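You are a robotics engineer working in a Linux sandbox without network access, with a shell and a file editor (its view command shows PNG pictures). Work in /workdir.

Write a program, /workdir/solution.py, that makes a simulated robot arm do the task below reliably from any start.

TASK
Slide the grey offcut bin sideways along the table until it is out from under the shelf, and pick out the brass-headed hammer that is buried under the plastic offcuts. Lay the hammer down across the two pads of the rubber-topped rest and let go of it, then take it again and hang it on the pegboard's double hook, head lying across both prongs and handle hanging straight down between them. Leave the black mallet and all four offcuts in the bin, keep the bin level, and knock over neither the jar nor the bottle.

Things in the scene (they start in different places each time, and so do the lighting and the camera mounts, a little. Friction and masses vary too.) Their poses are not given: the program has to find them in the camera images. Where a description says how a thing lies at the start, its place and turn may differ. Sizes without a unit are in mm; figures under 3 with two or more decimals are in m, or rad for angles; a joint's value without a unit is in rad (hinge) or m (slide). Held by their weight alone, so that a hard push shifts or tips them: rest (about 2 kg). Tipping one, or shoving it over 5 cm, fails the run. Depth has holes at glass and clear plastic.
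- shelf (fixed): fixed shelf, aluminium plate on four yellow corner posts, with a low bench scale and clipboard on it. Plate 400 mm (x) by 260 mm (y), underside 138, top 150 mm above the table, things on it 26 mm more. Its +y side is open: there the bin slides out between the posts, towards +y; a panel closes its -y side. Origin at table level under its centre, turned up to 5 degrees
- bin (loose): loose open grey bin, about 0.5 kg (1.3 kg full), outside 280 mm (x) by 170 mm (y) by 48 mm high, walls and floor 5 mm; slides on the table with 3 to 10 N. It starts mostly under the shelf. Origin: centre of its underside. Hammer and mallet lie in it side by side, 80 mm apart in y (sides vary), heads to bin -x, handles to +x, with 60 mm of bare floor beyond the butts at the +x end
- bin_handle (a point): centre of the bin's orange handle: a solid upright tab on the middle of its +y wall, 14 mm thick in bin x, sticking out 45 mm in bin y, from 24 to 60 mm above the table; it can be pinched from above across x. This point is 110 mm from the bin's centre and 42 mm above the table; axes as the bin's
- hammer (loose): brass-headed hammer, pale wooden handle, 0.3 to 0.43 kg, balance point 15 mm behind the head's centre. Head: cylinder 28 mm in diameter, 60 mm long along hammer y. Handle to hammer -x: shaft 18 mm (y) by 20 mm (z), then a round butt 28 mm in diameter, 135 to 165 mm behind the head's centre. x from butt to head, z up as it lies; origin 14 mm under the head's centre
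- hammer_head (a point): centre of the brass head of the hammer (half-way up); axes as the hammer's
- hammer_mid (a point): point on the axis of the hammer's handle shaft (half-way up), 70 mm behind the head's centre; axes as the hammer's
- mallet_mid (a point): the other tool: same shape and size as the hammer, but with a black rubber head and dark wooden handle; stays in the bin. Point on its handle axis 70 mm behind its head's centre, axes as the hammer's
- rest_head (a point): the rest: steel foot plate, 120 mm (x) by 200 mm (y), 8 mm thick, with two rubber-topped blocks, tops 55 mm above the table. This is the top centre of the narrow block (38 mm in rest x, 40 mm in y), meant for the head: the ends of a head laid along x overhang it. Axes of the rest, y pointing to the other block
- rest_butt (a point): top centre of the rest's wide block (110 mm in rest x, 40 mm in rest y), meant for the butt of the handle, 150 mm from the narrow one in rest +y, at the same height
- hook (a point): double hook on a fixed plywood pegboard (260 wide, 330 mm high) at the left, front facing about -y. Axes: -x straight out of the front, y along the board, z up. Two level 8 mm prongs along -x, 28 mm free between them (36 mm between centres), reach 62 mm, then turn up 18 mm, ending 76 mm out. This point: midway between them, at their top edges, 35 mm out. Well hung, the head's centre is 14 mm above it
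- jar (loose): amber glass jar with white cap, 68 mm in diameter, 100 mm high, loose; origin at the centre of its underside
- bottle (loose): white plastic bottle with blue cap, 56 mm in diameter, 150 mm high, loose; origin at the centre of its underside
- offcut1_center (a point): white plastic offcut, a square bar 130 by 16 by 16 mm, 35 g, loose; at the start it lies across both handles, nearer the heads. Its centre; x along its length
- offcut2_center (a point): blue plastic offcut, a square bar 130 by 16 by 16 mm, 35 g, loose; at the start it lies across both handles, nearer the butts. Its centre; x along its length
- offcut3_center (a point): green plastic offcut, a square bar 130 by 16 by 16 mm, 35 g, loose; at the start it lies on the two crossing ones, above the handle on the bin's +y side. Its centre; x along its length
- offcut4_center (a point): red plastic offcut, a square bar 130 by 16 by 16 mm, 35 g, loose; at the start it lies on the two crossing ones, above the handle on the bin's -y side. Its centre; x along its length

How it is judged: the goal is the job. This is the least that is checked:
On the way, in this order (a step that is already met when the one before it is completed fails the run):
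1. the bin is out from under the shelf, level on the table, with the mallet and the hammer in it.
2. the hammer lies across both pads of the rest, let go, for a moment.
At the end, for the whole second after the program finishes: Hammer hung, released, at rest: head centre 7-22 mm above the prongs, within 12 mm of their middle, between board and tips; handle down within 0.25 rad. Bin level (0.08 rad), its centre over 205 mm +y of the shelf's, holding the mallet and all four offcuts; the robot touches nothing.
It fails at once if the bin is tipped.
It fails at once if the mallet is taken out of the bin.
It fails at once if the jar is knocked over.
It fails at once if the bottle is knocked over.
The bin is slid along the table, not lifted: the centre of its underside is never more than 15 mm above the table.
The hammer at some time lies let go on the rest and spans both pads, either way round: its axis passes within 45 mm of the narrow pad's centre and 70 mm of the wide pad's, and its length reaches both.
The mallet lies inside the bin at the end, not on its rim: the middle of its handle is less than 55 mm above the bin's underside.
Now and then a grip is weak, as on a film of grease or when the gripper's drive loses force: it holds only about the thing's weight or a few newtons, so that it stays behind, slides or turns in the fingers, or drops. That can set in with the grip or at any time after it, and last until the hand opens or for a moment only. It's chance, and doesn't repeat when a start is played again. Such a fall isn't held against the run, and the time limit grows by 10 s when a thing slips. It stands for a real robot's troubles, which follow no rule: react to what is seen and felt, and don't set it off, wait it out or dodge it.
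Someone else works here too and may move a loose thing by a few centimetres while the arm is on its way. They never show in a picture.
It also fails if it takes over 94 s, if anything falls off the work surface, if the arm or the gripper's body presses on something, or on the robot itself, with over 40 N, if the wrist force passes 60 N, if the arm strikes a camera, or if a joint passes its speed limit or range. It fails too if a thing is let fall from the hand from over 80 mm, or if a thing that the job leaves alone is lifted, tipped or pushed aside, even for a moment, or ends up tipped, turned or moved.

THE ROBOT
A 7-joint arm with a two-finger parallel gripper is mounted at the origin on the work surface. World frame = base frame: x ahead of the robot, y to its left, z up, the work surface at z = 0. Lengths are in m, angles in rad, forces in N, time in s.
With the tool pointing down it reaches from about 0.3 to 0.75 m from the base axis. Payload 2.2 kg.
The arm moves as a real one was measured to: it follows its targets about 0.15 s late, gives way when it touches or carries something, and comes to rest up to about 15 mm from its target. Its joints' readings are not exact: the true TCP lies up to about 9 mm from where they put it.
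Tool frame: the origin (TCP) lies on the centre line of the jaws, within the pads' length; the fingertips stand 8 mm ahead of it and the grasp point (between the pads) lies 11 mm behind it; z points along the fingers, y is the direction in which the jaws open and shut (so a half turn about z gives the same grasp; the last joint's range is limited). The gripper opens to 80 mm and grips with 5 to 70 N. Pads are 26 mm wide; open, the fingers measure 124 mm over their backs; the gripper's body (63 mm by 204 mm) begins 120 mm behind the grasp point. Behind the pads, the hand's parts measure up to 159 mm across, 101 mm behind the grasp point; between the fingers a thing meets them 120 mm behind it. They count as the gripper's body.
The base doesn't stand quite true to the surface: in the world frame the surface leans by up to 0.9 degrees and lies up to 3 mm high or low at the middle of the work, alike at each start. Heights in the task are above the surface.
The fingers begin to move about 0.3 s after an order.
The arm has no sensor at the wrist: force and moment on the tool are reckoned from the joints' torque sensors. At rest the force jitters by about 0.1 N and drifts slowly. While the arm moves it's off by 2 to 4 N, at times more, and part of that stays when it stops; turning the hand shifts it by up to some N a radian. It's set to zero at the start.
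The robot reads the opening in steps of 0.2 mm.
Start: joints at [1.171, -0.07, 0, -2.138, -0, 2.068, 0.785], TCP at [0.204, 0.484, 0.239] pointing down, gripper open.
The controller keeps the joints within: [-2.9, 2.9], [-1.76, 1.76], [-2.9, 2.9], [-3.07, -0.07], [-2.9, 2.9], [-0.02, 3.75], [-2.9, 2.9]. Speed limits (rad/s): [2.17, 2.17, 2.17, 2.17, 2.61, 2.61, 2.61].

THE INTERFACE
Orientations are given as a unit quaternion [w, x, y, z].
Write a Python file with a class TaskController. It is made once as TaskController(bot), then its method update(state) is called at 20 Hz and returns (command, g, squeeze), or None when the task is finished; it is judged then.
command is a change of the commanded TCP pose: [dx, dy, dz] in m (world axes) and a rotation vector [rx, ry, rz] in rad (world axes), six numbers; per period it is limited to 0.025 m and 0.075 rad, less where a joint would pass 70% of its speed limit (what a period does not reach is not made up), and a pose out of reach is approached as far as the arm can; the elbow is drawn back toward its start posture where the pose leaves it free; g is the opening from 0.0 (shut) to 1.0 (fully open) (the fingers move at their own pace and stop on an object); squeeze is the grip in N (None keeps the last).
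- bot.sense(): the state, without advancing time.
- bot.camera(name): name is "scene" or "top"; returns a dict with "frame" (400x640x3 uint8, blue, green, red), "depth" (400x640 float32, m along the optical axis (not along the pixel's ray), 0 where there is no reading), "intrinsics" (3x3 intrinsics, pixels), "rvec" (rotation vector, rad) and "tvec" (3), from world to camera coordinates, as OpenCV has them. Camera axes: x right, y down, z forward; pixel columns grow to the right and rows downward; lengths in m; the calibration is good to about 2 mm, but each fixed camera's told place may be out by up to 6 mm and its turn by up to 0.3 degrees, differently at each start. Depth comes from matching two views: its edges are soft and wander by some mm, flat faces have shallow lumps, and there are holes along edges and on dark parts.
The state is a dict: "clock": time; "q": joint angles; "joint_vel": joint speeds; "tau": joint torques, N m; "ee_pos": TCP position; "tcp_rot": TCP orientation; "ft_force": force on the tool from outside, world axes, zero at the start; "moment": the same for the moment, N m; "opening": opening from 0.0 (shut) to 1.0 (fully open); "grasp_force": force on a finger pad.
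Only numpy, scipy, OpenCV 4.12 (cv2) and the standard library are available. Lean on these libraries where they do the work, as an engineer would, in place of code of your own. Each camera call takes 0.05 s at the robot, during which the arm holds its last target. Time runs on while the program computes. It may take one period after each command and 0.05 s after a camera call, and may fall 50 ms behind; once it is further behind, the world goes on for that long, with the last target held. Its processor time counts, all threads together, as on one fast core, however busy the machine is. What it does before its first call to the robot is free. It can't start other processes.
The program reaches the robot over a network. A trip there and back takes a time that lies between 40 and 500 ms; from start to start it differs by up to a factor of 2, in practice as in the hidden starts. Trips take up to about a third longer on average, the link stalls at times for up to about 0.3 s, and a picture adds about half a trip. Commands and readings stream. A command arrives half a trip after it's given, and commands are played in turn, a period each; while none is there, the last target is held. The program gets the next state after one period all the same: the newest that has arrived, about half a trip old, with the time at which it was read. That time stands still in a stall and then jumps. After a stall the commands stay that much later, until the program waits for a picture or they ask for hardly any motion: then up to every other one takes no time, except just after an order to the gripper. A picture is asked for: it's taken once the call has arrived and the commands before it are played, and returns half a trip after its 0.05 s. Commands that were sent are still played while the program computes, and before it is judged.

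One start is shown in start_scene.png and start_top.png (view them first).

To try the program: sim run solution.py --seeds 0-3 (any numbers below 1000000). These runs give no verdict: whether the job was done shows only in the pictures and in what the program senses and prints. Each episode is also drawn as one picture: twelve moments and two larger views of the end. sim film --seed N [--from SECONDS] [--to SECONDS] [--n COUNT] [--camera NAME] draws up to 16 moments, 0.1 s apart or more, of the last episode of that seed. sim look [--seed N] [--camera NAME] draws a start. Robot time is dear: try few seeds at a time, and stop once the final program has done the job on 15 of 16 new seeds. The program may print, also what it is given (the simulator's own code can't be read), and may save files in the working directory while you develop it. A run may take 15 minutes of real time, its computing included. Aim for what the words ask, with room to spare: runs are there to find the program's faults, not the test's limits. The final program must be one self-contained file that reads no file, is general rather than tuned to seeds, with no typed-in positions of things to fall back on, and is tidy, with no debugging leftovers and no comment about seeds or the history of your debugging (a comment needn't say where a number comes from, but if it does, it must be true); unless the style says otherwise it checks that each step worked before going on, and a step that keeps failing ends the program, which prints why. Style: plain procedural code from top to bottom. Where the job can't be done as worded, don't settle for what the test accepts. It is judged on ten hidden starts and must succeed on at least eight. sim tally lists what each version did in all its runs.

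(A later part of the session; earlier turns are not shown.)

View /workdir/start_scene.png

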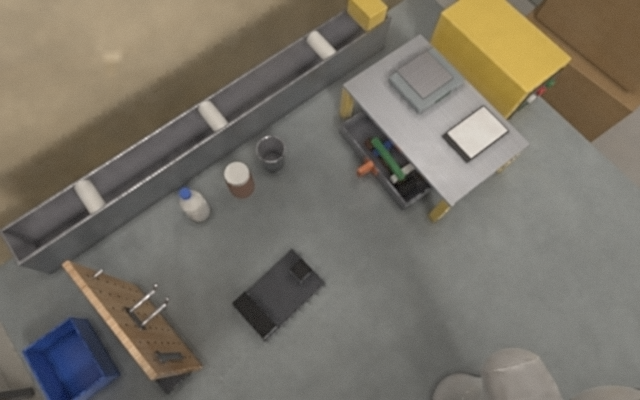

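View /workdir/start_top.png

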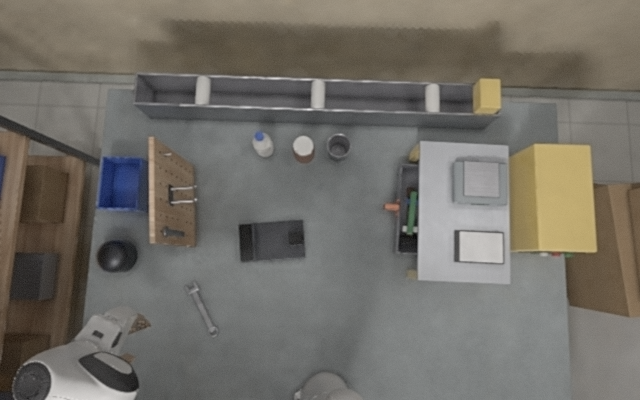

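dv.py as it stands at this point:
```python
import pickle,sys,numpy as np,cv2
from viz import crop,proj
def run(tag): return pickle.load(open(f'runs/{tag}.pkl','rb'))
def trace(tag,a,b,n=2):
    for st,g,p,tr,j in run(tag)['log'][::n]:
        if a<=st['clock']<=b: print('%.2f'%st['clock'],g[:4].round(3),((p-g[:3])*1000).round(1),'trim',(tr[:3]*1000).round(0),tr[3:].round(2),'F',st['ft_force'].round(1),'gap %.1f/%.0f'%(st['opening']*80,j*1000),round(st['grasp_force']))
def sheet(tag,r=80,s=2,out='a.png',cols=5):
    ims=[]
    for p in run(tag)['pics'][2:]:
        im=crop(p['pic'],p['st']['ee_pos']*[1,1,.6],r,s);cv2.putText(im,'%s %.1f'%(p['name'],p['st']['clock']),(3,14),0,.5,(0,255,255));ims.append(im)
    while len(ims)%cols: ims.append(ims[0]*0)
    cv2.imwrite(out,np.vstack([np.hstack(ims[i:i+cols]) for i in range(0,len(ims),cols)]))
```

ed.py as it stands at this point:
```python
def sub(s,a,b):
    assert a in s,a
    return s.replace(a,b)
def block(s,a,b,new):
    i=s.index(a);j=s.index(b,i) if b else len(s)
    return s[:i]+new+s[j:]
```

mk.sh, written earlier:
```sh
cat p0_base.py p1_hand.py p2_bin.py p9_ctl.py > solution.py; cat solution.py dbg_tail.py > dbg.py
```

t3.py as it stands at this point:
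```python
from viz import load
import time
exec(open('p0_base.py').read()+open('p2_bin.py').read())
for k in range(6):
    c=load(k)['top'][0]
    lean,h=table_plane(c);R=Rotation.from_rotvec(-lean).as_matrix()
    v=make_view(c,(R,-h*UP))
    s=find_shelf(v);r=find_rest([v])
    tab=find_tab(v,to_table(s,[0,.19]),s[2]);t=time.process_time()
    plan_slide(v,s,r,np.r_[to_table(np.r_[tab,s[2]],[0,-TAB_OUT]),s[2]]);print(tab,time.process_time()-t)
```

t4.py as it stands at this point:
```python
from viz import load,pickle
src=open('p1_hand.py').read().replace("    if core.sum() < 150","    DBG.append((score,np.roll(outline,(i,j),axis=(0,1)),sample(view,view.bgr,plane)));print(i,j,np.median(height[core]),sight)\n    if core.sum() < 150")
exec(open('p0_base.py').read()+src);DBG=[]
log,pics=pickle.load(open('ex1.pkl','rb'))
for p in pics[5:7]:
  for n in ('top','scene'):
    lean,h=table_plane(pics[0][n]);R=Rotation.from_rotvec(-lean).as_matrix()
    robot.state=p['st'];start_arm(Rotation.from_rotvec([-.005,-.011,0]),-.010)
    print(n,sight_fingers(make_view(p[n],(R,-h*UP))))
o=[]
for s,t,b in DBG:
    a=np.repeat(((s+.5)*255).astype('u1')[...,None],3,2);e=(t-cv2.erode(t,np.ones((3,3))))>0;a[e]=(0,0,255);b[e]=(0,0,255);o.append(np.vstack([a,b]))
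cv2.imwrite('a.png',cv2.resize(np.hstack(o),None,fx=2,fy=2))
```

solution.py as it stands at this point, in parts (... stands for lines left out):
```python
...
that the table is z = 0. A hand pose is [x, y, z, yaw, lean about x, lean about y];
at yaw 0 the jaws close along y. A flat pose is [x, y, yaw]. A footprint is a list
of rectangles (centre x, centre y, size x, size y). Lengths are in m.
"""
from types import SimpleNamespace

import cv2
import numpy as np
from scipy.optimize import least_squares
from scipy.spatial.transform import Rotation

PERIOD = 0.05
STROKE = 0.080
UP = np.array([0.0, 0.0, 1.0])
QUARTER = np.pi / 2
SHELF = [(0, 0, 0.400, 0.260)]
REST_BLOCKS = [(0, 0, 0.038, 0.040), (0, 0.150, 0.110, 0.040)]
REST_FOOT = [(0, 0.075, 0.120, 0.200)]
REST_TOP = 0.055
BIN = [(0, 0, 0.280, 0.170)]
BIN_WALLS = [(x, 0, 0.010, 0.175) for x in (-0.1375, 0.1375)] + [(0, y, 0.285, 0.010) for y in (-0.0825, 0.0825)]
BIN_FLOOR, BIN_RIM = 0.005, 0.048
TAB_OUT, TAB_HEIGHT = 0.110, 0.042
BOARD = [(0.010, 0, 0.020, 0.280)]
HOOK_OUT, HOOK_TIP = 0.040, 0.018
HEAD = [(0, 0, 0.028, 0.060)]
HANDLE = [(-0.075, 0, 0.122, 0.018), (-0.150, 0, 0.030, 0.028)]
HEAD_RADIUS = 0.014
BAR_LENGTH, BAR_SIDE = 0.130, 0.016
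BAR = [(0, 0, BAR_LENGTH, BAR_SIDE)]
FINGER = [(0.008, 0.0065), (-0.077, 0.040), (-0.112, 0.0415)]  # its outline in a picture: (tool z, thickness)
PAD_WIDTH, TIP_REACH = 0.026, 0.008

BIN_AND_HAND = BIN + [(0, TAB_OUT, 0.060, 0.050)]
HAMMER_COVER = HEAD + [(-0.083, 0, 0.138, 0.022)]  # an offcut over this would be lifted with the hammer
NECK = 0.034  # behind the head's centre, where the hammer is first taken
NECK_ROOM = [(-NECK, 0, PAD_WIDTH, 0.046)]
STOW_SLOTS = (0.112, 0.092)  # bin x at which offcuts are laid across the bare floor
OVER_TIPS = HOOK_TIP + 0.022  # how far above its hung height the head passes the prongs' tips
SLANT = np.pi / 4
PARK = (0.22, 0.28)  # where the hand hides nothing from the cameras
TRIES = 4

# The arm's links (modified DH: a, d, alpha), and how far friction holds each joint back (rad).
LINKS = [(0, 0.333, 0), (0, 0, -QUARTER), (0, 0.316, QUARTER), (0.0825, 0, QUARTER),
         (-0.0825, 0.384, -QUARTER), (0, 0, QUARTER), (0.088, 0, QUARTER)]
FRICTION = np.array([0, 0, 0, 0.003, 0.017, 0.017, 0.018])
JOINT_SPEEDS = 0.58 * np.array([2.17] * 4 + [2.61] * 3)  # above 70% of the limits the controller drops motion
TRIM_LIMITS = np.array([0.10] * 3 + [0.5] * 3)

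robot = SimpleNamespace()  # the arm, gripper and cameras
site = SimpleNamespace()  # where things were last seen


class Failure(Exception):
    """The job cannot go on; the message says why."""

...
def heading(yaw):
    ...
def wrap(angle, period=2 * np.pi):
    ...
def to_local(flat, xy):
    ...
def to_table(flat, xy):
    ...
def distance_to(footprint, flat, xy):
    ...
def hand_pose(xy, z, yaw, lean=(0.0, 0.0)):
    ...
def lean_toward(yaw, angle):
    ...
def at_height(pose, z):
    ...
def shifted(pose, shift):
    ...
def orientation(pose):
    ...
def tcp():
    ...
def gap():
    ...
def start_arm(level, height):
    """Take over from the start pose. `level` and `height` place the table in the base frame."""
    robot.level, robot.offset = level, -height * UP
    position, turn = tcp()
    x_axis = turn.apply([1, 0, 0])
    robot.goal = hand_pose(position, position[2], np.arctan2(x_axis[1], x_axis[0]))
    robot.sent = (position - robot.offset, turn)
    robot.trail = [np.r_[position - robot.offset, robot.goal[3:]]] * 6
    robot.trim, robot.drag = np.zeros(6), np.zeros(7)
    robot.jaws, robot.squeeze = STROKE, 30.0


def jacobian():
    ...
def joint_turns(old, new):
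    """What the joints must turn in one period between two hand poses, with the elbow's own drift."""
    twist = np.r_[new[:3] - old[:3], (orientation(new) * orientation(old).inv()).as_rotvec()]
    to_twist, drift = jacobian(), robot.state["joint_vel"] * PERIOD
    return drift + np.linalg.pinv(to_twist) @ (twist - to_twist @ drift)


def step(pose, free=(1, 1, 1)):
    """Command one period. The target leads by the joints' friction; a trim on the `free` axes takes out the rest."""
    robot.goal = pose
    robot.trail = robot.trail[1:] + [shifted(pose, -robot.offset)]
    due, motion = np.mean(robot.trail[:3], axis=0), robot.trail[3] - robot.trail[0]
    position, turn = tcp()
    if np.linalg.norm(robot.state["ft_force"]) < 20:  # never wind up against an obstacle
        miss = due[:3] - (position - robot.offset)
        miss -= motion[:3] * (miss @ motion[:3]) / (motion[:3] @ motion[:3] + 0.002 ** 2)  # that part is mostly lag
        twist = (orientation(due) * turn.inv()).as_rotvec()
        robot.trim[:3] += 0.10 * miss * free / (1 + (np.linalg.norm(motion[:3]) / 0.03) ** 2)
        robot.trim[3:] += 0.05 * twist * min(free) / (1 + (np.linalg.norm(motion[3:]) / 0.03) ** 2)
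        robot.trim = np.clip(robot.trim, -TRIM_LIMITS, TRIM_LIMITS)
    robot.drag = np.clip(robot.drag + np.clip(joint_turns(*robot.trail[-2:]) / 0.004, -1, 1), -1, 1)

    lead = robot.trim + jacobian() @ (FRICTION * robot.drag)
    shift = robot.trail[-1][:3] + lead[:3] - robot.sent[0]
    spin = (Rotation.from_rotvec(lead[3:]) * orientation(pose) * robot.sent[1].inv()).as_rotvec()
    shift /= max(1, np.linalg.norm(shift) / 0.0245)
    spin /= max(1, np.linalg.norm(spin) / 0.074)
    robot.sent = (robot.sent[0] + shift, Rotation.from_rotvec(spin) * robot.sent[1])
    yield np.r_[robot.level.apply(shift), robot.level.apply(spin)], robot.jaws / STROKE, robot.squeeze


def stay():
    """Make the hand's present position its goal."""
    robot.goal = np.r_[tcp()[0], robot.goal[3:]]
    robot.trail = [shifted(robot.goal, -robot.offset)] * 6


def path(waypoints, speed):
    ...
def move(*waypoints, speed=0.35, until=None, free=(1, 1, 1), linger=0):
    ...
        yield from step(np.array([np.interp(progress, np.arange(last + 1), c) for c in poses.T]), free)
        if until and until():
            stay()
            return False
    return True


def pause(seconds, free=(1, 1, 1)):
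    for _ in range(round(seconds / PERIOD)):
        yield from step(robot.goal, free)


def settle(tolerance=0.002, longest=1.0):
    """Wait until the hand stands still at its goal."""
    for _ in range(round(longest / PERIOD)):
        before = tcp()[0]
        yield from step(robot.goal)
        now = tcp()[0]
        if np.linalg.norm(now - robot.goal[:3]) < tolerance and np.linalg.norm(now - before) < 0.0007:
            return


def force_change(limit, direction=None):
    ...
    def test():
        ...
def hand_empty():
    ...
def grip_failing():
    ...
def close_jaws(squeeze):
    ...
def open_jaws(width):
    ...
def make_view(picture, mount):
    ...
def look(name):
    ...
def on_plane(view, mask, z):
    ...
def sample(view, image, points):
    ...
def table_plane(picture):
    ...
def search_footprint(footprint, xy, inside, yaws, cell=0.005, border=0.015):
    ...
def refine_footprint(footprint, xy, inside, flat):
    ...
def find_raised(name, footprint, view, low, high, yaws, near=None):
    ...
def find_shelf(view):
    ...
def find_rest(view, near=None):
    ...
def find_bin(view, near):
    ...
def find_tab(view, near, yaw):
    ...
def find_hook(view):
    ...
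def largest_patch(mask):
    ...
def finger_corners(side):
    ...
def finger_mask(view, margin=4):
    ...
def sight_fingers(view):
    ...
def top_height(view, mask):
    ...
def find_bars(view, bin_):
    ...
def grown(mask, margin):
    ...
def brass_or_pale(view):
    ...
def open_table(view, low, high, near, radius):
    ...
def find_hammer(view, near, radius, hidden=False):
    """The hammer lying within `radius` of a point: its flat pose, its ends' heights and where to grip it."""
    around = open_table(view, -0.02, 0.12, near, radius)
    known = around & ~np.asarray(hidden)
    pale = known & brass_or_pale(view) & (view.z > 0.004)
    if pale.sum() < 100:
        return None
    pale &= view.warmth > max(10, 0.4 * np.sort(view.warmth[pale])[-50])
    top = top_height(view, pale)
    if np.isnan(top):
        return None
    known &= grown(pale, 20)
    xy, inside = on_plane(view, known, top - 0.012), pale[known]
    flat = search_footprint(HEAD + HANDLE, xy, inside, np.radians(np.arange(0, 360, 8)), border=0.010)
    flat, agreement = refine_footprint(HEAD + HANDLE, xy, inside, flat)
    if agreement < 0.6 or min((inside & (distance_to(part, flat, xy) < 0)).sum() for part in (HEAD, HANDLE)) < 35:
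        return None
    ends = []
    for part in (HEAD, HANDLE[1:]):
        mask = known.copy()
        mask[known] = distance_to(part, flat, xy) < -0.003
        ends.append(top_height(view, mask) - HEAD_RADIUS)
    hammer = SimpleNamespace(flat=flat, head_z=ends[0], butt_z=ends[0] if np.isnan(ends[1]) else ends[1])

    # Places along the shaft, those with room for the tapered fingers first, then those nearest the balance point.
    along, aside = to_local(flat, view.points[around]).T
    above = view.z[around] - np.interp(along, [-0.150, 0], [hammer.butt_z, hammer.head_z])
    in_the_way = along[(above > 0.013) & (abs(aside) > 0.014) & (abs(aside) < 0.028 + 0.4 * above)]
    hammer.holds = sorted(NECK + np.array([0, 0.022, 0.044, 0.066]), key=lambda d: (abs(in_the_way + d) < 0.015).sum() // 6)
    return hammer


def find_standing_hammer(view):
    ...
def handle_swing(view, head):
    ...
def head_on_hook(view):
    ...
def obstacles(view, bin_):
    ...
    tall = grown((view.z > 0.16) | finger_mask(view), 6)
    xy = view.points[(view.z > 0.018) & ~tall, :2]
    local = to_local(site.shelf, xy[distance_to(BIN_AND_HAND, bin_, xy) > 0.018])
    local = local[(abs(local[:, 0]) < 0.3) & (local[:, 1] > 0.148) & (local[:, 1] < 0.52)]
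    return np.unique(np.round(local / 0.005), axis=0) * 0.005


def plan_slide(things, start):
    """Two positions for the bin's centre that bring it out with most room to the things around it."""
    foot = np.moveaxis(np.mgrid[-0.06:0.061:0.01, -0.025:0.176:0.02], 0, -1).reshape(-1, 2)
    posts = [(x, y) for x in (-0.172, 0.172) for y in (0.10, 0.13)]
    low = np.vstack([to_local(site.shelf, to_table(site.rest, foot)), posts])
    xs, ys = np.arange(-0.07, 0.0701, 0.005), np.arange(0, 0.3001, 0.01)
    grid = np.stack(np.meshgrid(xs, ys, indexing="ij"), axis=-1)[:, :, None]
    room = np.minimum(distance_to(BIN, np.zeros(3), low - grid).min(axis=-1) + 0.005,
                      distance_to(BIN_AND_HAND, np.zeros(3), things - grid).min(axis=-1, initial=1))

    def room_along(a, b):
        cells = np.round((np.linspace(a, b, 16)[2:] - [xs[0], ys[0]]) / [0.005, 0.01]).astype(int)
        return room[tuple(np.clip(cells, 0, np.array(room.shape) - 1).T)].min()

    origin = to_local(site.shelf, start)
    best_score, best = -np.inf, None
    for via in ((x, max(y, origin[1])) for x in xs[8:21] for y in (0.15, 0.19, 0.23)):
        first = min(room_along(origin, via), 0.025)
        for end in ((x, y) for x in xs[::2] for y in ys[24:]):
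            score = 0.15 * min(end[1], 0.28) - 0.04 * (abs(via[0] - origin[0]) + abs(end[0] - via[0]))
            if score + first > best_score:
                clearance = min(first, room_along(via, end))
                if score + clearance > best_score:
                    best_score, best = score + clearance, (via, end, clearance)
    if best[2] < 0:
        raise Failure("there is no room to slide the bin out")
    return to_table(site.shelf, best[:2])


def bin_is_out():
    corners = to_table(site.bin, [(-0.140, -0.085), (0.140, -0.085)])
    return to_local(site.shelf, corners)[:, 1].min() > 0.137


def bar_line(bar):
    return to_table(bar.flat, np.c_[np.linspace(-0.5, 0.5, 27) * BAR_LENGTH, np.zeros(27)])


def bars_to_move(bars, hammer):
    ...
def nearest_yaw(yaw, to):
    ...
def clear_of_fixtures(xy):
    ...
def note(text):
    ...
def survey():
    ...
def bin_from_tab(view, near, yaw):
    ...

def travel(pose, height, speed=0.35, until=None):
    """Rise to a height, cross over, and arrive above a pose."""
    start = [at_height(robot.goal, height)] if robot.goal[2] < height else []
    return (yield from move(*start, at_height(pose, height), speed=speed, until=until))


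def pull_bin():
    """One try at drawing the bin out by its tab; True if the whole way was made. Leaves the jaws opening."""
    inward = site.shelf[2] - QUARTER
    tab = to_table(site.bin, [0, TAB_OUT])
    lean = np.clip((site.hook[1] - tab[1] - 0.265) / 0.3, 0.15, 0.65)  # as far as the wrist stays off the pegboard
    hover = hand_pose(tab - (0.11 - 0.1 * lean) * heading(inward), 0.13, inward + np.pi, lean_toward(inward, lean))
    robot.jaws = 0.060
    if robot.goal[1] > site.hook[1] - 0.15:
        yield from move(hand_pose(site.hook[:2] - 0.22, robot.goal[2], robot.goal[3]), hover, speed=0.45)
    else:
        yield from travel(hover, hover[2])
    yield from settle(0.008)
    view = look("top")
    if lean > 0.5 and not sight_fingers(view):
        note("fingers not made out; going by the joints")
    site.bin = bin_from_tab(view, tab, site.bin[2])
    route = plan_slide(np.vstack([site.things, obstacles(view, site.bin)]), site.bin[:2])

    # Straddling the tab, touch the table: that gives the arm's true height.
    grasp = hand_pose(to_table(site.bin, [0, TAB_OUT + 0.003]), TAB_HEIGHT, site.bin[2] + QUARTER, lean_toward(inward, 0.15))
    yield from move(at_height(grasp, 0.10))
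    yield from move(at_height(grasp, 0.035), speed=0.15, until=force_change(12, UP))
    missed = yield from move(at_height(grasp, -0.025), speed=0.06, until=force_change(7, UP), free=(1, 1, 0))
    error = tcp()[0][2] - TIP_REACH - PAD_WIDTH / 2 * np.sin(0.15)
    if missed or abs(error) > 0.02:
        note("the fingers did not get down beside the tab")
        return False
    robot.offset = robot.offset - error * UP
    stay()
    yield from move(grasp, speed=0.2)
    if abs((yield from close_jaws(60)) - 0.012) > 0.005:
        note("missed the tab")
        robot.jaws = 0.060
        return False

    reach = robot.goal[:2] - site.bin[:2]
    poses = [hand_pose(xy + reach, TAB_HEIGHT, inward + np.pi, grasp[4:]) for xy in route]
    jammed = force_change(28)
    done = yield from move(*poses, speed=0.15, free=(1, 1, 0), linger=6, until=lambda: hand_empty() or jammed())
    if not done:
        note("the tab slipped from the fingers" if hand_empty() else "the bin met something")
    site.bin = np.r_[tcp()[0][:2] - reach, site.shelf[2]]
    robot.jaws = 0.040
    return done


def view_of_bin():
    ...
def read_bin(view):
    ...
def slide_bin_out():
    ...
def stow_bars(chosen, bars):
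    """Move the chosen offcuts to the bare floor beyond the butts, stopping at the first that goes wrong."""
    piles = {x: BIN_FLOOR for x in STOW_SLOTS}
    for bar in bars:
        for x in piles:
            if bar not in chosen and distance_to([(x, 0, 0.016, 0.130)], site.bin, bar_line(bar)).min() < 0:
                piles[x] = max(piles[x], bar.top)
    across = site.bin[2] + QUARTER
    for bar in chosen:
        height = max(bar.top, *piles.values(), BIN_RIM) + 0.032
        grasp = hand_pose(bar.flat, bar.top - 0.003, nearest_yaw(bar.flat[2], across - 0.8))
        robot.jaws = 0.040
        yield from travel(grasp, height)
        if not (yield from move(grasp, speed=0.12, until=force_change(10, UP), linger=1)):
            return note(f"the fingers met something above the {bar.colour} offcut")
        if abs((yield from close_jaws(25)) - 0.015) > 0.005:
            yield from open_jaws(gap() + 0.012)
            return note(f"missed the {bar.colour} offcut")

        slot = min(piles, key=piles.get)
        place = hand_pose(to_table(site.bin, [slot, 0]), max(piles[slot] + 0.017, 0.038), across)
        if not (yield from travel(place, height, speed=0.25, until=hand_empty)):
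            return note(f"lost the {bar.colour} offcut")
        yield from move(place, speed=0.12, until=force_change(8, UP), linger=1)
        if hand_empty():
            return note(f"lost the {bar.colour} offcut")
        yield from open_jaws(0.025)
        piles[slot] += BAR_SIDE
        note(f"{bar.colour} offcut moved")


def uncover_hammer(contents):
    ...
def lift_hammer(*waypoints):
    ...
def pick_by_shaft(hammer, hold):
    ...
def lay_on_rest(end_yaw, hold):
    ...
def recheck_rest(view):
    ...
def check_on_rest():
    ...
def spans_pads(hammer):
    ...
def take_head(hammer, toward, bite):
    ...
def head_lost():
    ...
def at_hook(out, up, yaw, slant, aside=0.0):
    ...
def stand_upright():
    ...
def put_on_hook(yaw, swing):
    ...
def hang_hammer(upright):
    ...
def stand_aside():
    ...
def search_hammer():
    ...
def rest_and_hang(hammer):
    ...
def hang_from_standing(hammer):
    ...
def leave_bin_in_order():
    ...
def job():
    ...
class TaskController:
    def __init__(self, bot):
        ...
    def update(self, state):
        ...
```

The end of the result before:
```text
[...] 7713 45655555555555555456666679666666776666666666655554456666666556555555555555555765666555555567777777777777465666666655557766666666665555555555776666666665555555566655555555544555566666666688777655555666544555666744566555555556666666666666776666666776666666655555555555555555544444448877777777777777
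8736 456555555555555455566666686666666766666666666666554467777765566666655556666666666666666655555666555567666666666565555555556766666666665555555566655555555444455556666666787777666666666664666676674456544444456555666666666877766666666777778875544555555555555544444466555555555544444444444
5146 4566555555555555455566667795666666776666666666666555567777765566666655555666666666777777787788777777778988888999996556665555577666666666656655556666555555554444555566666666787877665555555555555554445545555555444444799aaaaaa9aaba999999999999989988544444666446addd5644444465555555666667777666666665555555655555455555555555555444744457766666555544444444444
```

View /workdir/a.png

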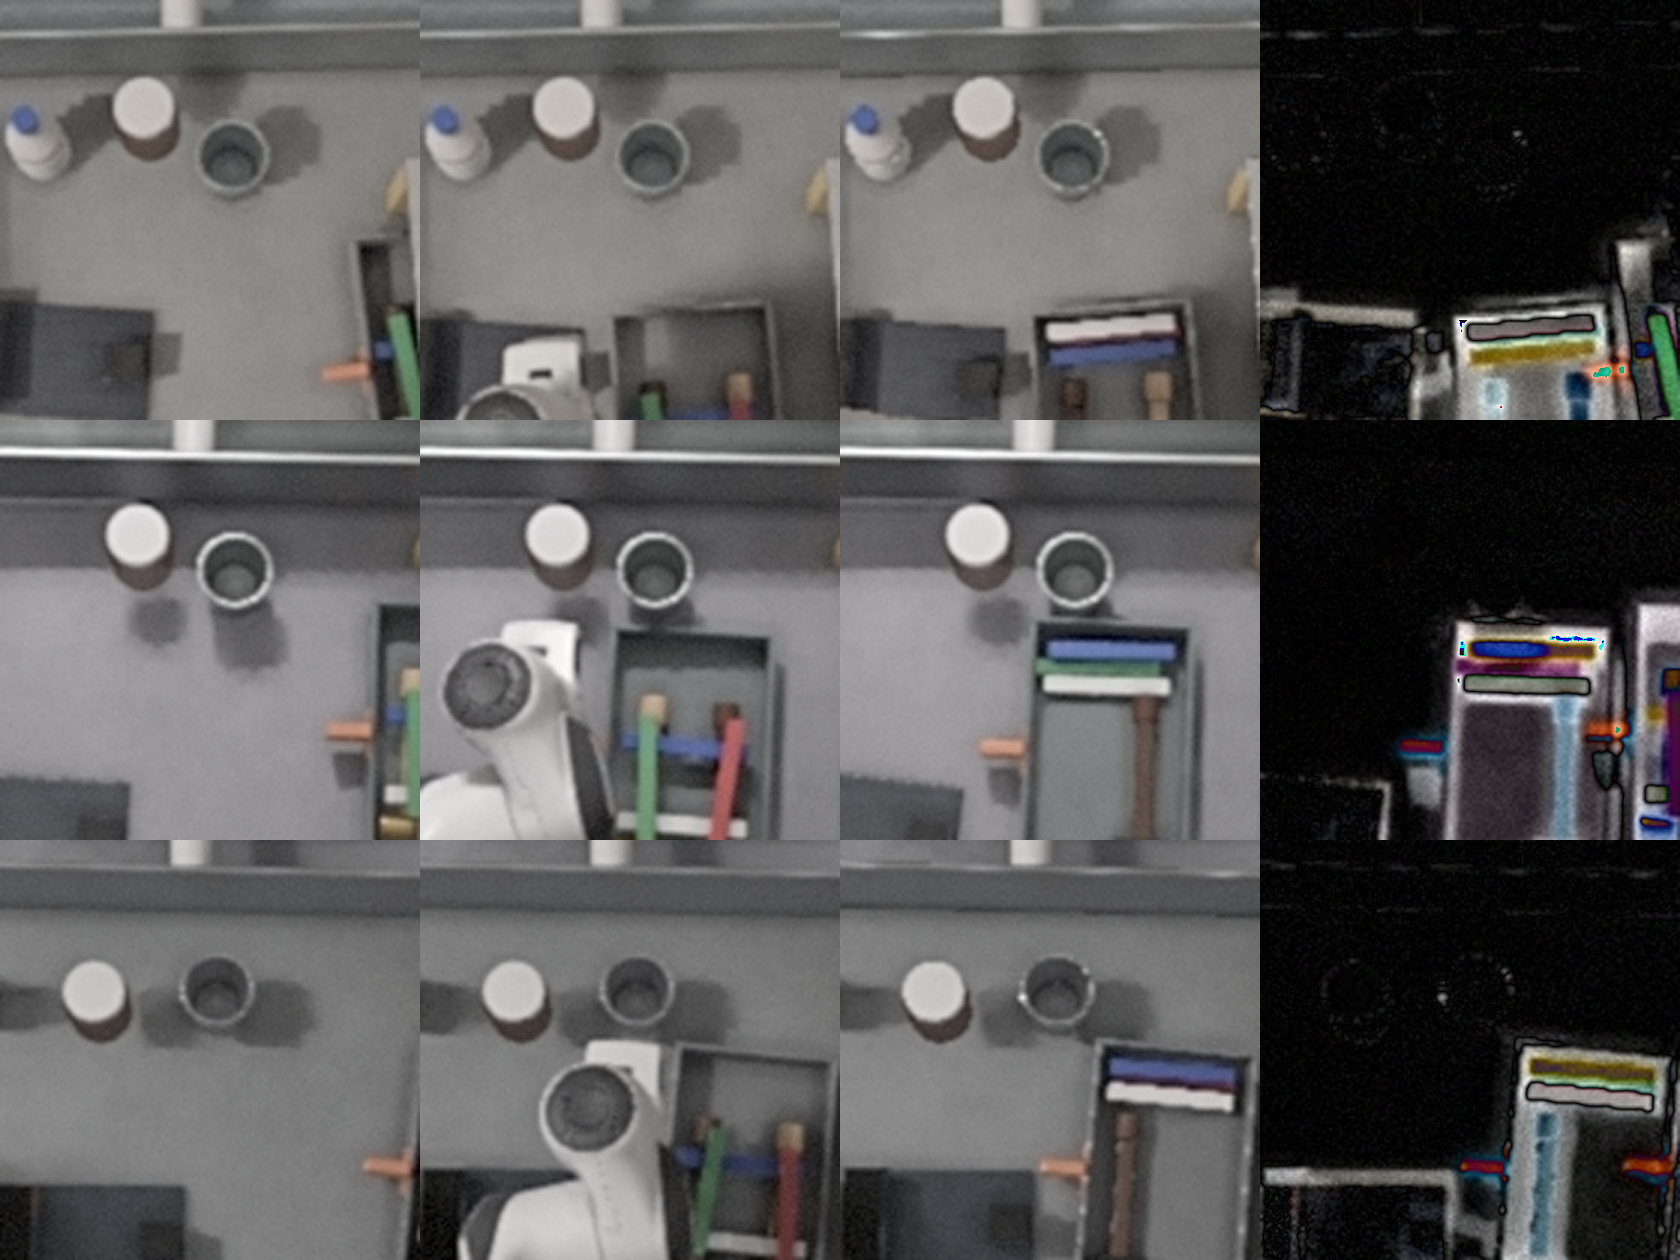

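```bash
cd /workdir && cat > t16.py <<'E'
from dv import *
r=run('7713');ims=[]
for n in ('top','scene'):
    t=[p for p in r['pics'] if p['name']==n]
    ims.append(np.hstack([t[0]['pic']['frame'],cv2.add(*[cv2.absdiff(t[0]['pic']['frame'],t[-1]['pic']['frame'])]*2)]))
cv2.imwrite('a.png',np.vstack(ims))
E
python t16.py
cat > t17.py <<'E'
from dv import *
import solution as S
for tag in '8702 1355 5398 8601 8880 5383 5146 3287 8736 7713'.split():
    r=run(tag);P=r['pics']
    class B:
        i=0
        def camera(s,n): s.i+=1;return P[s.i-1]['pic']
    S.robot.bot=B();S.robot.state=P[0]['st'];S.survey()
    th=S.site.things;route=S.plan_slide(th,S.site.bin[:2]);loc=S.to_local(S.site.shelf,route)
    d=S.distance_to(S.BIN_AND_HAND,np.r_[loc[1],0],th);k=d.argmin()
    foot=S.to_table(S.site.rest,np.moveaxis(np.mgrid[-0.06:0.061:0.01, -0.025:0.176:0.02], 0, -1).reshape(-1, 2))
    print(tag,'start',(S.to_local(S.site.shelf,S.site.bin)*1000).round(),(loc*1000).round().tolist(),'clear %.0f'%(d.min()*1000),((th[k]-loc[1])*1000).round(),'foot %.0f'%(1000*S.distance_to(S.BIN,np.r_[route[1],S.site.shelf[2]],foot).min()), 'cup', (1000*S.distance_to(S.BIN,np.r_[loc[1],0],th[th[:,0]>loc[1][0]+.11]).min(initial=1)).round())
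E
python t17.py
```

View /workdir/a.png

```text
8702 start [10. 89.] [[20.0, 150.0], [-70.0, 300.0]] clear 25 [ 70. 110.] foot 21 cup 55.0
1355 start [-9. 81.] [[-30.0, 230.0], [-40.0, 280.0]] clear 11 [ 35. 145.] foot 45 cup 30.0
5398 start [ 6. 87.] [[-10.0, 150.0], [-10.0, 260.0]] clear 25 [160. 100.] foot 56 cup 25.0
8601 start [-11.  80.] [[-10.0, 150.0], [-10.0, 280.0]] clear 132 [270. 105.] foot 137 cup 132.0
8880 start [ 6. 78.] [[-10.0, 150.0], [-10.0, 250.0]] clear 20 [160.  55.] foot 43 cup 20.0
5383 start [-16.  78.] [[-15.0, 150.0], [-10.0, 280.0]] clear 25 [  5. 160.] foot 72 cup 30.0
5146 start [21. 83.] [[-10.0, 150.0], [-10.0, 280.0]] clear 67 [ 60. 195.] foot 103 cup 124.0
3287 start [-12.  88.] [[-25.0, 190.0], [-50.0, 280.0]] clear 20 [160.  45.] foot 59 cup 20.0
8736 start [16. 82.] [[-10.0, 190.0], [40.0, 280.0]] clear 29 [-55. 150.] foot 59 cup 60.0
7713 start [ 0. 90.] [[-10.0, 230.0], [-70.0, 270.0]] clear 40 [ 70. 140.] foot 44 cup 55.0
```

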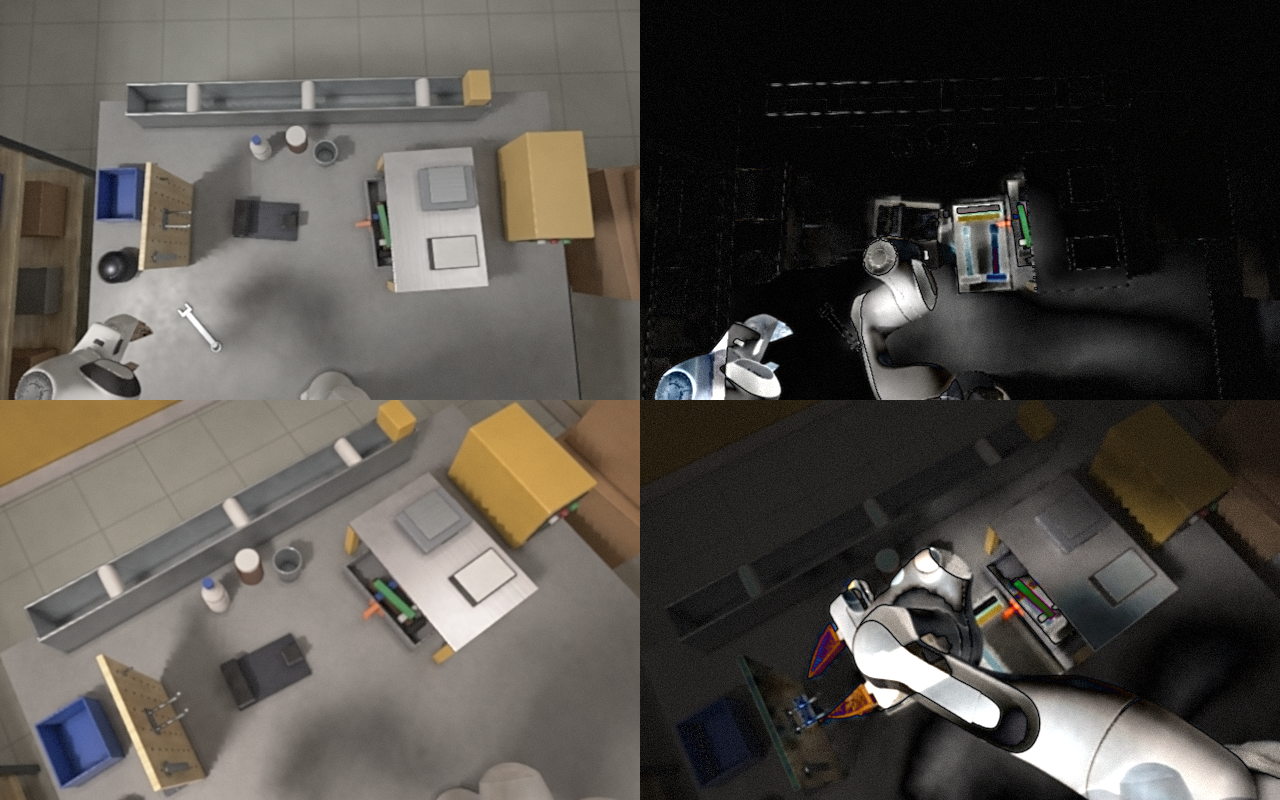

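```bash
cd /workdir && cat > t18.py <<'E'
from dv import *
import solution as S
for tag in sys.argv[1:] or '8702 1355 5398 8601 8880 5383 5146 3287 8736 7713'.split():
    r=run(tag);P=r['pics']
    class B:
        i=0
        def camera(s,n): s.i+=1;return P[s.i-1]['pic']
    S.robot.bot=B();S.robot.state=P[0]['st'];S.survey()
    th=S.site.things;route=S.plan_slide(th,S.site.bin[:2]);loc=S.to_local(S.site.shelf,route);o=S.to_local(S.site.shelf,S.site.bin)
    path=np.vstack([np.linspace(o,loc[0],20),np.linspace(loc[0],loc[1],20)])
    posts=np.array([(x, y) for x in (-0.172, 0.172) for y in (0.10, 0.13)])
    foot=S.to_local(S.site.shelf,S.to_table(S.site.rest,np.moveaxis(np.mgrid[-0.06:0.061:0.01, -0.025:0.176:0.02], 0, -1).reshape(-1, 2)))
    cup=th[th[:,0]>.07];cup=cup[S.distance_to(S.REST_FOOT,S.site.rest,S.to_table(S.site.shelf,cup))>.01]
    f=lambda pts,path,fp=S.BIN:round(1000*min(S.distance_to(fp,np.r_[c,0],pts).min() for c in path))
    L=[l for l in r['log'] if l[0]['clock']<12 and l[0]['grasp_force']>40]
    act=np.array([S.to_local(S.site.shelf,l[2][:2]-(L[0][2][:2]-S.site.bin[:2])) for l in L])
    yaw=[np.arctan2(*S.Rotation.from_quat(l[0]['tcp_rot'],scalar_first=True).apply([1,0,0])[1::-1])-l[1][3] for l in L]
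    print(tag,(o*1000).round(),(loc*1000).round().tolist(),'posts',f(posts,path),f(posts,act),'foot',f(foot,path),'hand',f(th,path,S.BIN_AND_HAND[1:]),'cup',f(cup,path),f(cup,act),'end',f(cup,path[-1:]),'yawerr',np.round([min(yaw),max(yaw)],3))
E
python t18.py
```

```text
8702 [10. 89.] [[20.0, 150.0], [-70.0, 300.0]] posts 11 13 foot 21 hand 20 cup 17 13 end 55 yawerr [0.006 0.016]
1355 [-9. 81.] [[-30.0, 230.0], [-40.0, 280.0]] posts 4 6 foot 45 hand 11 cup 9 3 end 30 yawerr [0.002 0.014]
5398 [ 6. 87.] [[-10.0, 150.0], [-10.0, 260.0]] posts 22 21 foot 56 hand 35 cup 25 29 end 25 yawerr [-0.01   0.006]
8601 [-11.  80.] [[-10.0, 150.0], [-10.0, 280.0]] posts 21 21 foot 137 hand 135 cup 132 133 end 132 yawerr [-0.006  0.024]
8880 [ 6. 78.] [[-10.0, 150.0], [-10.0, 250.0]] posts 22 21 foot 43 hand 21 cup 20 22 end 20 yawerr [0.003 0.024]
5383 [-16.  78.] [[-15.0, 150.0], [-10.0, 280.0]] posts 16 15 foot 72 hand 25 cup 30 33 end 30 yawerr [0.    0.021]
5146 [21. 83.] [[-10.0, 150.0], [-10.0, 280.0]] posts 11 11 foot 103 hand 67 cup 124 129 end 124 yawerr [-0.003  0.016]
3287 [-12.  88.] [[-25.0, 190.0], [-50.0, 280.0]] posts 0 2 foot 59 hand 32 cup 8 7 end 20 yawerr [-0.002  0.005]
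8736 [16. 82.] [[-10.0, 190.0], [40.0, 280.0]] posts 16 15 foot 59 hand 29 cup 60 65 end 60 yawerr [-0.017  0.017]
7713 [ 0. 90.] [[-10.0, 230.0], [-70.0, 270.0]] posts 23 23 foot 44 hand 26 cup 58 57 end 120 yawerr [0.007 0.02 ]
```

```bash
cd /workdir && cp solution.py old_solution.py && cat > e20.py <<'E'
from ed import *
s=open('p0_base.py').read()
s=sub(s,"from scipy.optimize","from scipy.ndimage import grey_erosion\nfrom scipy.optimize")
s=sub(s,"STOW_SLOTS = (0.112, 0.092)","STOW_SLOTS = (0.109, 0.090)")
s=sub(s,"TRIM_LIMITS = np.array([0.10] * 3 + [0.5] * 3)\n","TRIM_LIMITS = np.array([0.10] * 3 + [0.5] * 3)\nLAGS = np.arange(4, 14)  # periods by which the readings may trail the commands; a stall of the link adds to it\n")
s=sub(s,"""    robot.trail = [np.r_[position - robot.offset, robot.goal[3:]]] * 6
""","""    robot.misfit, robot.read_at = np.zeros(len(LAGS)), -np.inf
    stay()
""")
s=block(s,"def step(pose","    lead = robot.trim",'''def lag():
    return LAGS[np.argmin(robot.misfit)]


def update_trim(free):
    """Find which past goal the arm is following, and integrate its error from that goal on the `free` axes."""
    position, turn = tcp()
    dues = (robot.trail[LAGS - 1] + robot.trail[LAGS] + robot.trail[LAGS + 1]) / 3
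    misses = dues[:, :3] - (position - robot.offset)
    robot.misfit = 0.8 * robot.misfit + (misses ** 2).sum(axis=1)
    if np.linalg.norm(robot.state["ft_force"]) > 20:  # never wind up against an obstacle
        return
    due, miss = dues[lag() - LAGS[0]], misses[lag() - LAGS[0]]
    motion = robot.trail[lag() - 2] - robot.trail[lag() + 1]
    miss -= motion[:3] * (miss @ motion[:3]) / (motion[:3] @ motion[:3] + 0.002 ** 2)  # that part is mostly lag
    twist = (orientation(due) * turn.inv()).as_rotvec()
    robot.trim[:3] += 0.10 * miss * free / (1 + (np.linalg.norm(motion[:3]) / 0.03) ** 2)
    robot.trim[3:] += 0.05 * twist * min(free) / (1 + (np.linalg.norm(motion[3:]) / 0.03) ** 2)
    robot.trim = np.clip(robot.trim, -TRIM_LIMITS, TRIM_LIMITS)


def step(pose, free=(1, 1, 1)):
    """Command one period. The target leads by the joints' friction; a trim on the `free` axes takes out the rest."""
    robot.goal = pose
    robot.trail = np.vstack([shifted(pose, -robot.offset), robot.trail[:-1]])
    if robot.state["clock"] > robot.read_at:
        robot.read_at = robot.state["clock"]
        update_trim(free)
    robot.drag = np.clip(robot.drag + np.clip(joint_turns(robot.trail[1], robot.trail[0]) / 0.004, -1, 1), -1, 1)

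''')
s=sub(s,"robot.trail[-1][:3] + lead","robot.trail[0, :3] + lead")
s=sub(s,"    robot.trail = [shifted(robot.goal, -robot.offset)] * 6","    robot.trail = np.tile(shifted(robot.goal, -robot.offset), (LAGS[-1] + 2, 1))  # past goals, newest first")
s=block(s,"def move(","def pause(",'''def paced(poses, linger):
    """The poses of a path, slowed where a joint would be too fast, then the last one for the lagging arm."""
    progress, last = 0.0, len(poses) - 1
    while progress < last:
        i = int(progress)
        overspeed = max(abs(joint_turns(poses[i], poses[i + 1])) / (JOINT_SPEEDS * PERIOD))
        progress = min(progress + 1 / max(overspeed, 1), last)
        yield np.array([np.interp(progress, np.arange(last + 1), c) for c in poses.T])
    if linger:
        yield from [poses[-1]] * (linger + max(lag() - USUAL_LAG, 0))


def move(*waypoints, speed=0.35, until=None, free=(1, 1, 1), linger=0):
    """Follow a path, then `linger` some periods at its end. False if `until` cut it short."""
    for pose in paced(np.vstack([robot.goal, path(waypoints, speed)]), linger):
        yield from step(pose, free)
        if until and until():
            stay()
            return False
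    return True


''')
s=sub(s,"a stall of the link adds to it\n","a stall of the link adds to it\nUSUAL_LAG = 6\n")
s=sub(s,"        yield from step(robot.goal)\n        now = tcp()[0]\n","        yield from step(robot.goal)\n        now = tcp()[0]\n")
open('p0_base.py','w').write(s)

s=open('p2_bin.py').read()
s=block(s,"def plan_slide(","def bin_is_out",'''def plan_slide(things, start):
    """Flat poses that bring the bin out well clear of the things around it: the cheapest way through a grid."""
    foot = np.moveaxis(np.mgrid[-0.06:0.061:0.02, -0.025:0.176:0.05], 0, -1).reshape(-1, 2)
    posts = [(x, y) for x in (-0.172, 0.172) for y in (0.10, 0.13)]
    sturdy = np.vstack([to_local(site.shelf, to_table(site.rest, foot)), posts])
    x0, y0 = to_local(site.shelf, start)
    ys = np.arange(0.30, min(y0, 0.24), -0.01)[::-1]
    xs, yaws = np.linspace(-0.07, 0.07, 29), np.linspace(-0.15, 0.15, 11)
    grid = np.dstack(np.meshgrid(xs, ys))[:, :, None]
    room = np.dstack([np.minimum(distance_to(BIN, flat, sturdy - grid).min(axis=-1) + 0.008,
                                 distance_to(BIN_AND_HAND, flat, things - grid).min(axis=-1, initial=1))
                      for flat in np.outer(yaws, UP)])
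    risk = np.exp(-room / 0.007)

    # Row by row in y, the least cost of reaching each x and yaw; then back from the best place to stop.
    effort = 0.002 * np.add.outer(np.arange(-2, 3) ** 2, 2 * np.arange(-1, 2) ** 2)
    totals = [1e5 * np.add.outer((xs - x0) ** 2, (0.2 * (yaws + site.shelf[2] - start[2])) ** 2)]
    for layer in risk[1:] + 0.5 * yaws ** 2:
        totals.append(layer + grey_erosion(totals[-1], structure=-effort, mode="constant", cval=np.inf))
    rear = ys[:, None, None] - 0.085 - 0.140 * abs(yaws)
    stops = np.where(rear > 0.154, totals + 10 * risk + 3 * abs(rear - 0.195) + 5 * yaws ** 2, np.inf)
    row, i, j = np.unravel_index(np.argmin(stops), stops.shape)
    cells = [(row, i, j)]
    for row in range(row - 1, 0, -1):
        choices = np.pad(totals[row], [(2, 2), (1, 1)], constant_values=np.inf)[i:i + 5, j:j + 3] + effort
        i, j = np.add(np.unravel_index(np.argmin(choices), choices.shape), (i - 2, j - 1))
        cells.insert(0, (row, i, j))
    if min(room[cell] for cell in cells[len(cells) // 4:]) < 0:
        raise Failure("there is no room to slide the bin out")
    return [np.r_[to_table(site.shelf, [xs[i], ys[row]]), site.shelf[2] + yaws[j]] for row, i, j in cells]


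''')
s=sub(s,"obstacles(view, site.bin)]), site.bin[:2])","obstacles(view, site.bin)]), site.bin)")
s=sub(s,"""    reach = robot.goal[:2] - site.bin[:2]
    poses = [hand_pose(xy + reach, TAB_HEIGHT, inward + np.pi, grasp[4:]) for xy in route]
""","""    poses = [at_tab(flat) for flat in route]
""")
s=sub(s,"""    grasp = hand_pose(to_table(site.bin, [0, TAB_OUT + 0.003]), TAB_HEIGHT, site.bin[2] + QUARTER, lean_toward(inward, 0.15))
""","""    grasp = at_tab(site.bin)
""")
s=sub(s,"PAD_WIDTH / 2 * np.sin(0.15)","PAD_WIDTH / 2 * np.sin(TAB_LEAN)")
s=sub(s,"    site.bin = np.r_[tcp()[0][:2] - reach, site.shelf[2]]","    site.bin = np.r_[tcp()[0][:2] - TAB_GRIP * heading(robot.goal[3]), robot.goal[3] - QUARTER]")
s=sub(s,"def pull_bin():",'''def at_tab(bin_):
    """The hand pose that pinches the tab of a bin at a flat pose."""
    yaw = bin_[2] + QUARTER
    return hand_pose(to_table(bin_, [0, TAB_GRIP]), TAB_HEIGHT, yaw, lean_toward(yaw, -TAB_LEAN))


def pull_bin():''')
s=sub(s,"open_jaws(0.025)","open_jaws(0.023)")
open('p2_bin.py','w').write(s)
s=open('p0_base.py').read()
s=sub(s,"BIN_AND_HAND =","TAB_GRIP, TAB_LEAN = TAB_OUT + 0.003, 0.15  # where the tab is pinched, the hand leaning away from the shelf\nBIN_AND_HAND =")
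open('p0_base.py','w').write(s)

s=open('p1_hand.py').read()
s=block(s,"    ends = []\n","    # Places along the shaft",'''    head, handle = known.copy(), known.copy()
    head[known] = distance_to(HEAD, flat, xy) < -0.003
    handle[known] = inside & (distance_to(HANDLE, flat, xy) < 0.005)
    behind = -to_local(flat, view.points[handle])[:, 0]
    far = behind >= np.percentile(behind, 75)
    handle[handle] = far
    head_z = top_height(view, head) - HEAD_RADIUS
    rise = top_height(view, handle) - 0.012 - head_z
    if np.isnan(rise):
        return None
    butt_z = head_z + 0.150 * rise / np.hypot(rise, np.median(behind[far]))
    hammer = SimpleNamespace(flat=flat, head_z=head_z, butt_z=butt_z)

''')
open('p1_hand.py','w').write(s)
E
python e20.py && sh mk.sh && cat > t18.py <<'E'
from dv import *
import solution as S,time
for tag in sys.argv[1:] or '8702 1355 5398 8601 8880 5383 5146 3287 8736 7713'.split():
    r=run(tag);P=r['pics']
    class B:
        i=0
        def camera(s,n): s.i+=1;return P[s.i-1]['pic']
    S.robot.bot=B();S.robot.state=P[0]['st'];S.survey()
    th=S.site.things;t=time.process_time();route=np.array(S.plan_slide(th,S.site.bin));t=time.process_time()-t
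    path=np.c_[S.to_local(S.site.shelf,route),route[:,2]-S.site.shelf[2]];o=S.to_local(S.site.shelf,S.site.bin)
    posts=np.array([(x, y) for x in (-0.172, 0.172) for y in (0.10, 0.13)])
    foot=S.to_local(S.site.shelf,S.to_table(S.site.rest,np.moveaxis(np.mgrid[-0.06:0.061:0.01, -0.025:0.176:0.02], 0, -1).reshape(-1, 2)))
    cup=th[th[:,0]>.07];cup=cup[S.distance_to(S.REST_FOOT,S.site.rest,S.to_table(S.site.shelf,cup))>.01]
    f=lambda pts,path,fp=S.BIN:round(1000*min(S.distance_to(fp,c,pts).min() for c in path))
    print(tag,len(th),'%.2fs'%t,(o*1000).round(),'posts',f(posts,path),'foot',f(foot,path),'hand',f(th,path,S.BIN_AND_HAND[1:]),'cup',f(cup,path),'end',f(cup,path[-1:]))
    print('    ',' '.join('%.0f/%.0f/%.0f'%(x*1000,y*1000,a*100) for x,y,a in path))
E
python t18.py
cat > t19.py <<'E'
from dv import *
import solution as S,old_solution as O
for tag in '8702 1355 5398 8601 8880 5383 5146 3287 8736 7713'.split():
    r=run(tag);P=r['pics'];out=[]
    for M in (O,S):
        class B:
            i=0
            def camera(s,n): s.i+=1;return P[s.i-1]['pic']
        M.robot.bot=B();M.robot.state=P[0]['st'];M.survey()
    for p in P[3:]:
        res=[]
        for M in (O,S):
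            M.robot.state=p['st'];M.robot.offset=p['offset'];v=M.make_view(p['pic'],M.robot.mounts[p['name']])
            h=None
            if p['name']=='top':
                M.site.bin=np.r_[M.to_table(M.site.shelf,[-.02,.27]),M.site.shelf[2]];c=M.read_bin(v);h=c and c[1]
            h=h or M.find_hammer(v,M.site.rest[:2],.3)
            res.append(h and '%.0f,%.0f'%(h.head_z*1000,h.butt_z*1000))
        if any(res): out.append('%s:%s>%s'%(p['name'][0],*res))
    print(tag,' '.join(out))
E
python t19.py
```

```text
8702 429 0.37s [10. 89.] posts 13 foot 40 hand 36 cup 26 end 56
     5/100/0 0/110/0 -0/120/0 -0/130/0 0/140/0 -0/150/0 0/160/0 -0/170/0 0/180/-3 -5/190/-6 -10/200/-9 -20/210/-12 -30/220/-12 -40/230/-9 -50/240/-6 -60/250/-3 -65/260/0 -70/270/3 -70/280/3
1355 557 0.45s [-9. 81.] posts 11 foot 51 hand 38 cup 19 end 59
     -10/100/0 -15/110/3 -15/120/6 -20/130/9 -20/140/12 -20/150/15 -20/160/15 -25/170/15 -25/180/15 -25/190/15 -30/200/15 -30/210/15 -30/220/12 -30/230/9 -40/240/6 -50/250/3 -60/260/3 -70/270/3
5398 629 0.41s [ 6. 87.] posts 31 foot 76 hand 49 cup 39 end 39
     0/100/0 0/110/0 -0/120/0 0/130/0 0/140/0 -0/150/0 -0/160/0 0/170/0 -0/180/0 -0/190/0 0/200/0 0/210/0 -0/220/0 -5/230/0 -10/240/0
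8601 175 0.10s [-11.  80.] posts 27 foot 136 hand 128 cup 122 end 122
     -5/100/0 0/110/0 0/120/0 0/130/0 0/140/0 0/150/0 0/160/0 0/170/0 -0/180/0 -0/190/0 -0/200/0 -0/210/0 -0/220/0 -0/230/0 -0/240/0 -0/250/0 -0/260/0 -0/270/0 -0/280/0
8880 595 0.45s [ 6. 78.] posts 19 foot 53 hand 21 cup 25 end 25
     -0/90/0 -0/100/0 -0/110/0 0/120/0 0/130/0 0/140/0 0/150/0 -0/160/0 -0/170/0 -0/180/0 -5/190/0 -10/200/0 -15/210/3 -15/220/3 -15/230/3 -15/240/0
5383 424 0.21s [-16.  78.] posts 24 foot 92 hand 45 cup 32 end 45
     -5/90/0 0/100/0 0/110/0 0/120/0 0/130/0 0/140/0 0/150/0 -5/160/3 -5/170/3 -5/180/3 -10/190/3 -10/200/3 -10/210/3 -10/220/3 -10/230/3 -15/240/3 -20/250/3 -25/260/0
5146 269 0.13s [21. 83.] posts 22 foot 103 hand 63 cup 114 end 114
     10/100/0 5/110/0 -0/120/0 0/130/0 0/140/0 0/150/0 -0/160/0 -0/170/0 0/180/0 0/190/0 0/200/0 -0/210/0 -0/220/0 0/230/0 0/240/0 0/250/0 -0/260/0 -0/270/0 0/280/0
3287 835 0.61s [-12.  88.] posts 6 foot 89 hand 41 cup 18 end 40
     -5/100/0 0/110/0 -0/120/0 -0/130/0 -0/140/0 -0/150/0 -0/160/-3 0/170/-6 -5/180/-9 -15/190/-12 -25/200/-15 -35/210/-12 -45/220/-9 -55/230/-6 -65/240/-3 -70/250/0
8736 321 0.18s [16. 82.] posts 27 foot 59 hand 39 cup 45 end 45
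     5/100/0 -0/110/0 -0/120/0 0/130/0 0/140/0 -0/150/0 -0/160/0 -0/170/0 0/180/0 0/190/0 -0/200/0 -0/210/0 -0/220/0 5/230/0 15/240/0 25/250/0 35/260/0 45/270/0 55/280/0
7713 448 0.35s [ 0. 90.] posts 18 foot 34 hand 31 cup 51 end 120
     -0/100/0 -0/110/0 -0/120/0 -0/130/0 0/140/0 0/150/0 0/160/0 0/170/0 0/180/0 0/190/0 0/200/0 -5/210/0 -15/220/0 -25/230/-3 -35/240/0 -45/250/3 -55/260/3 -65/270/3 -70/280/0
8702 t:15,20>15,21 t:17,62>17,64 s:18,64>18,63 s:66,66>66,67
1355 t:17,19>17,19 t:16,17>16,18 s:18,19>18,19 s:68,68>68,68
5398 t:22,25>22,14 t:16,20>16,19 s:66,67>66,68 s:11,11>11,13 t:9,16>9,18 s:11,10>11,10 s:65,67>65,68
8601 t:19,17>19,18 s:68,67>68,68
8880 t:21,20>21,16 t:18,14>18,15 s:67,68>67,67 t:18,12>18,13 s:20,13>20,14 s:68,67>68,68
5383 t:19,16>19,10 t:16,18>16,18 t:15,16>15,17 s:17,18>17,18 s:67,66>67,68
5146 t:17,17>17,19 t:15,-7>15,107 s:13,97>13,104 s:66,66>66,67
3287 t:19,20>19,12 t:16,17>16,17 t:18,20>18,21 s:68,69>68,70 t:18,12>18,13 s:21,12>21,14 s:67,69>67,69
8736 t:18,24>18,14 t:17,18>17,19 s:69,67>69,68
7713 t:22,19>22,9 t:22,21>22,12 t:20,13>20,14 s:67,68>67,68
```

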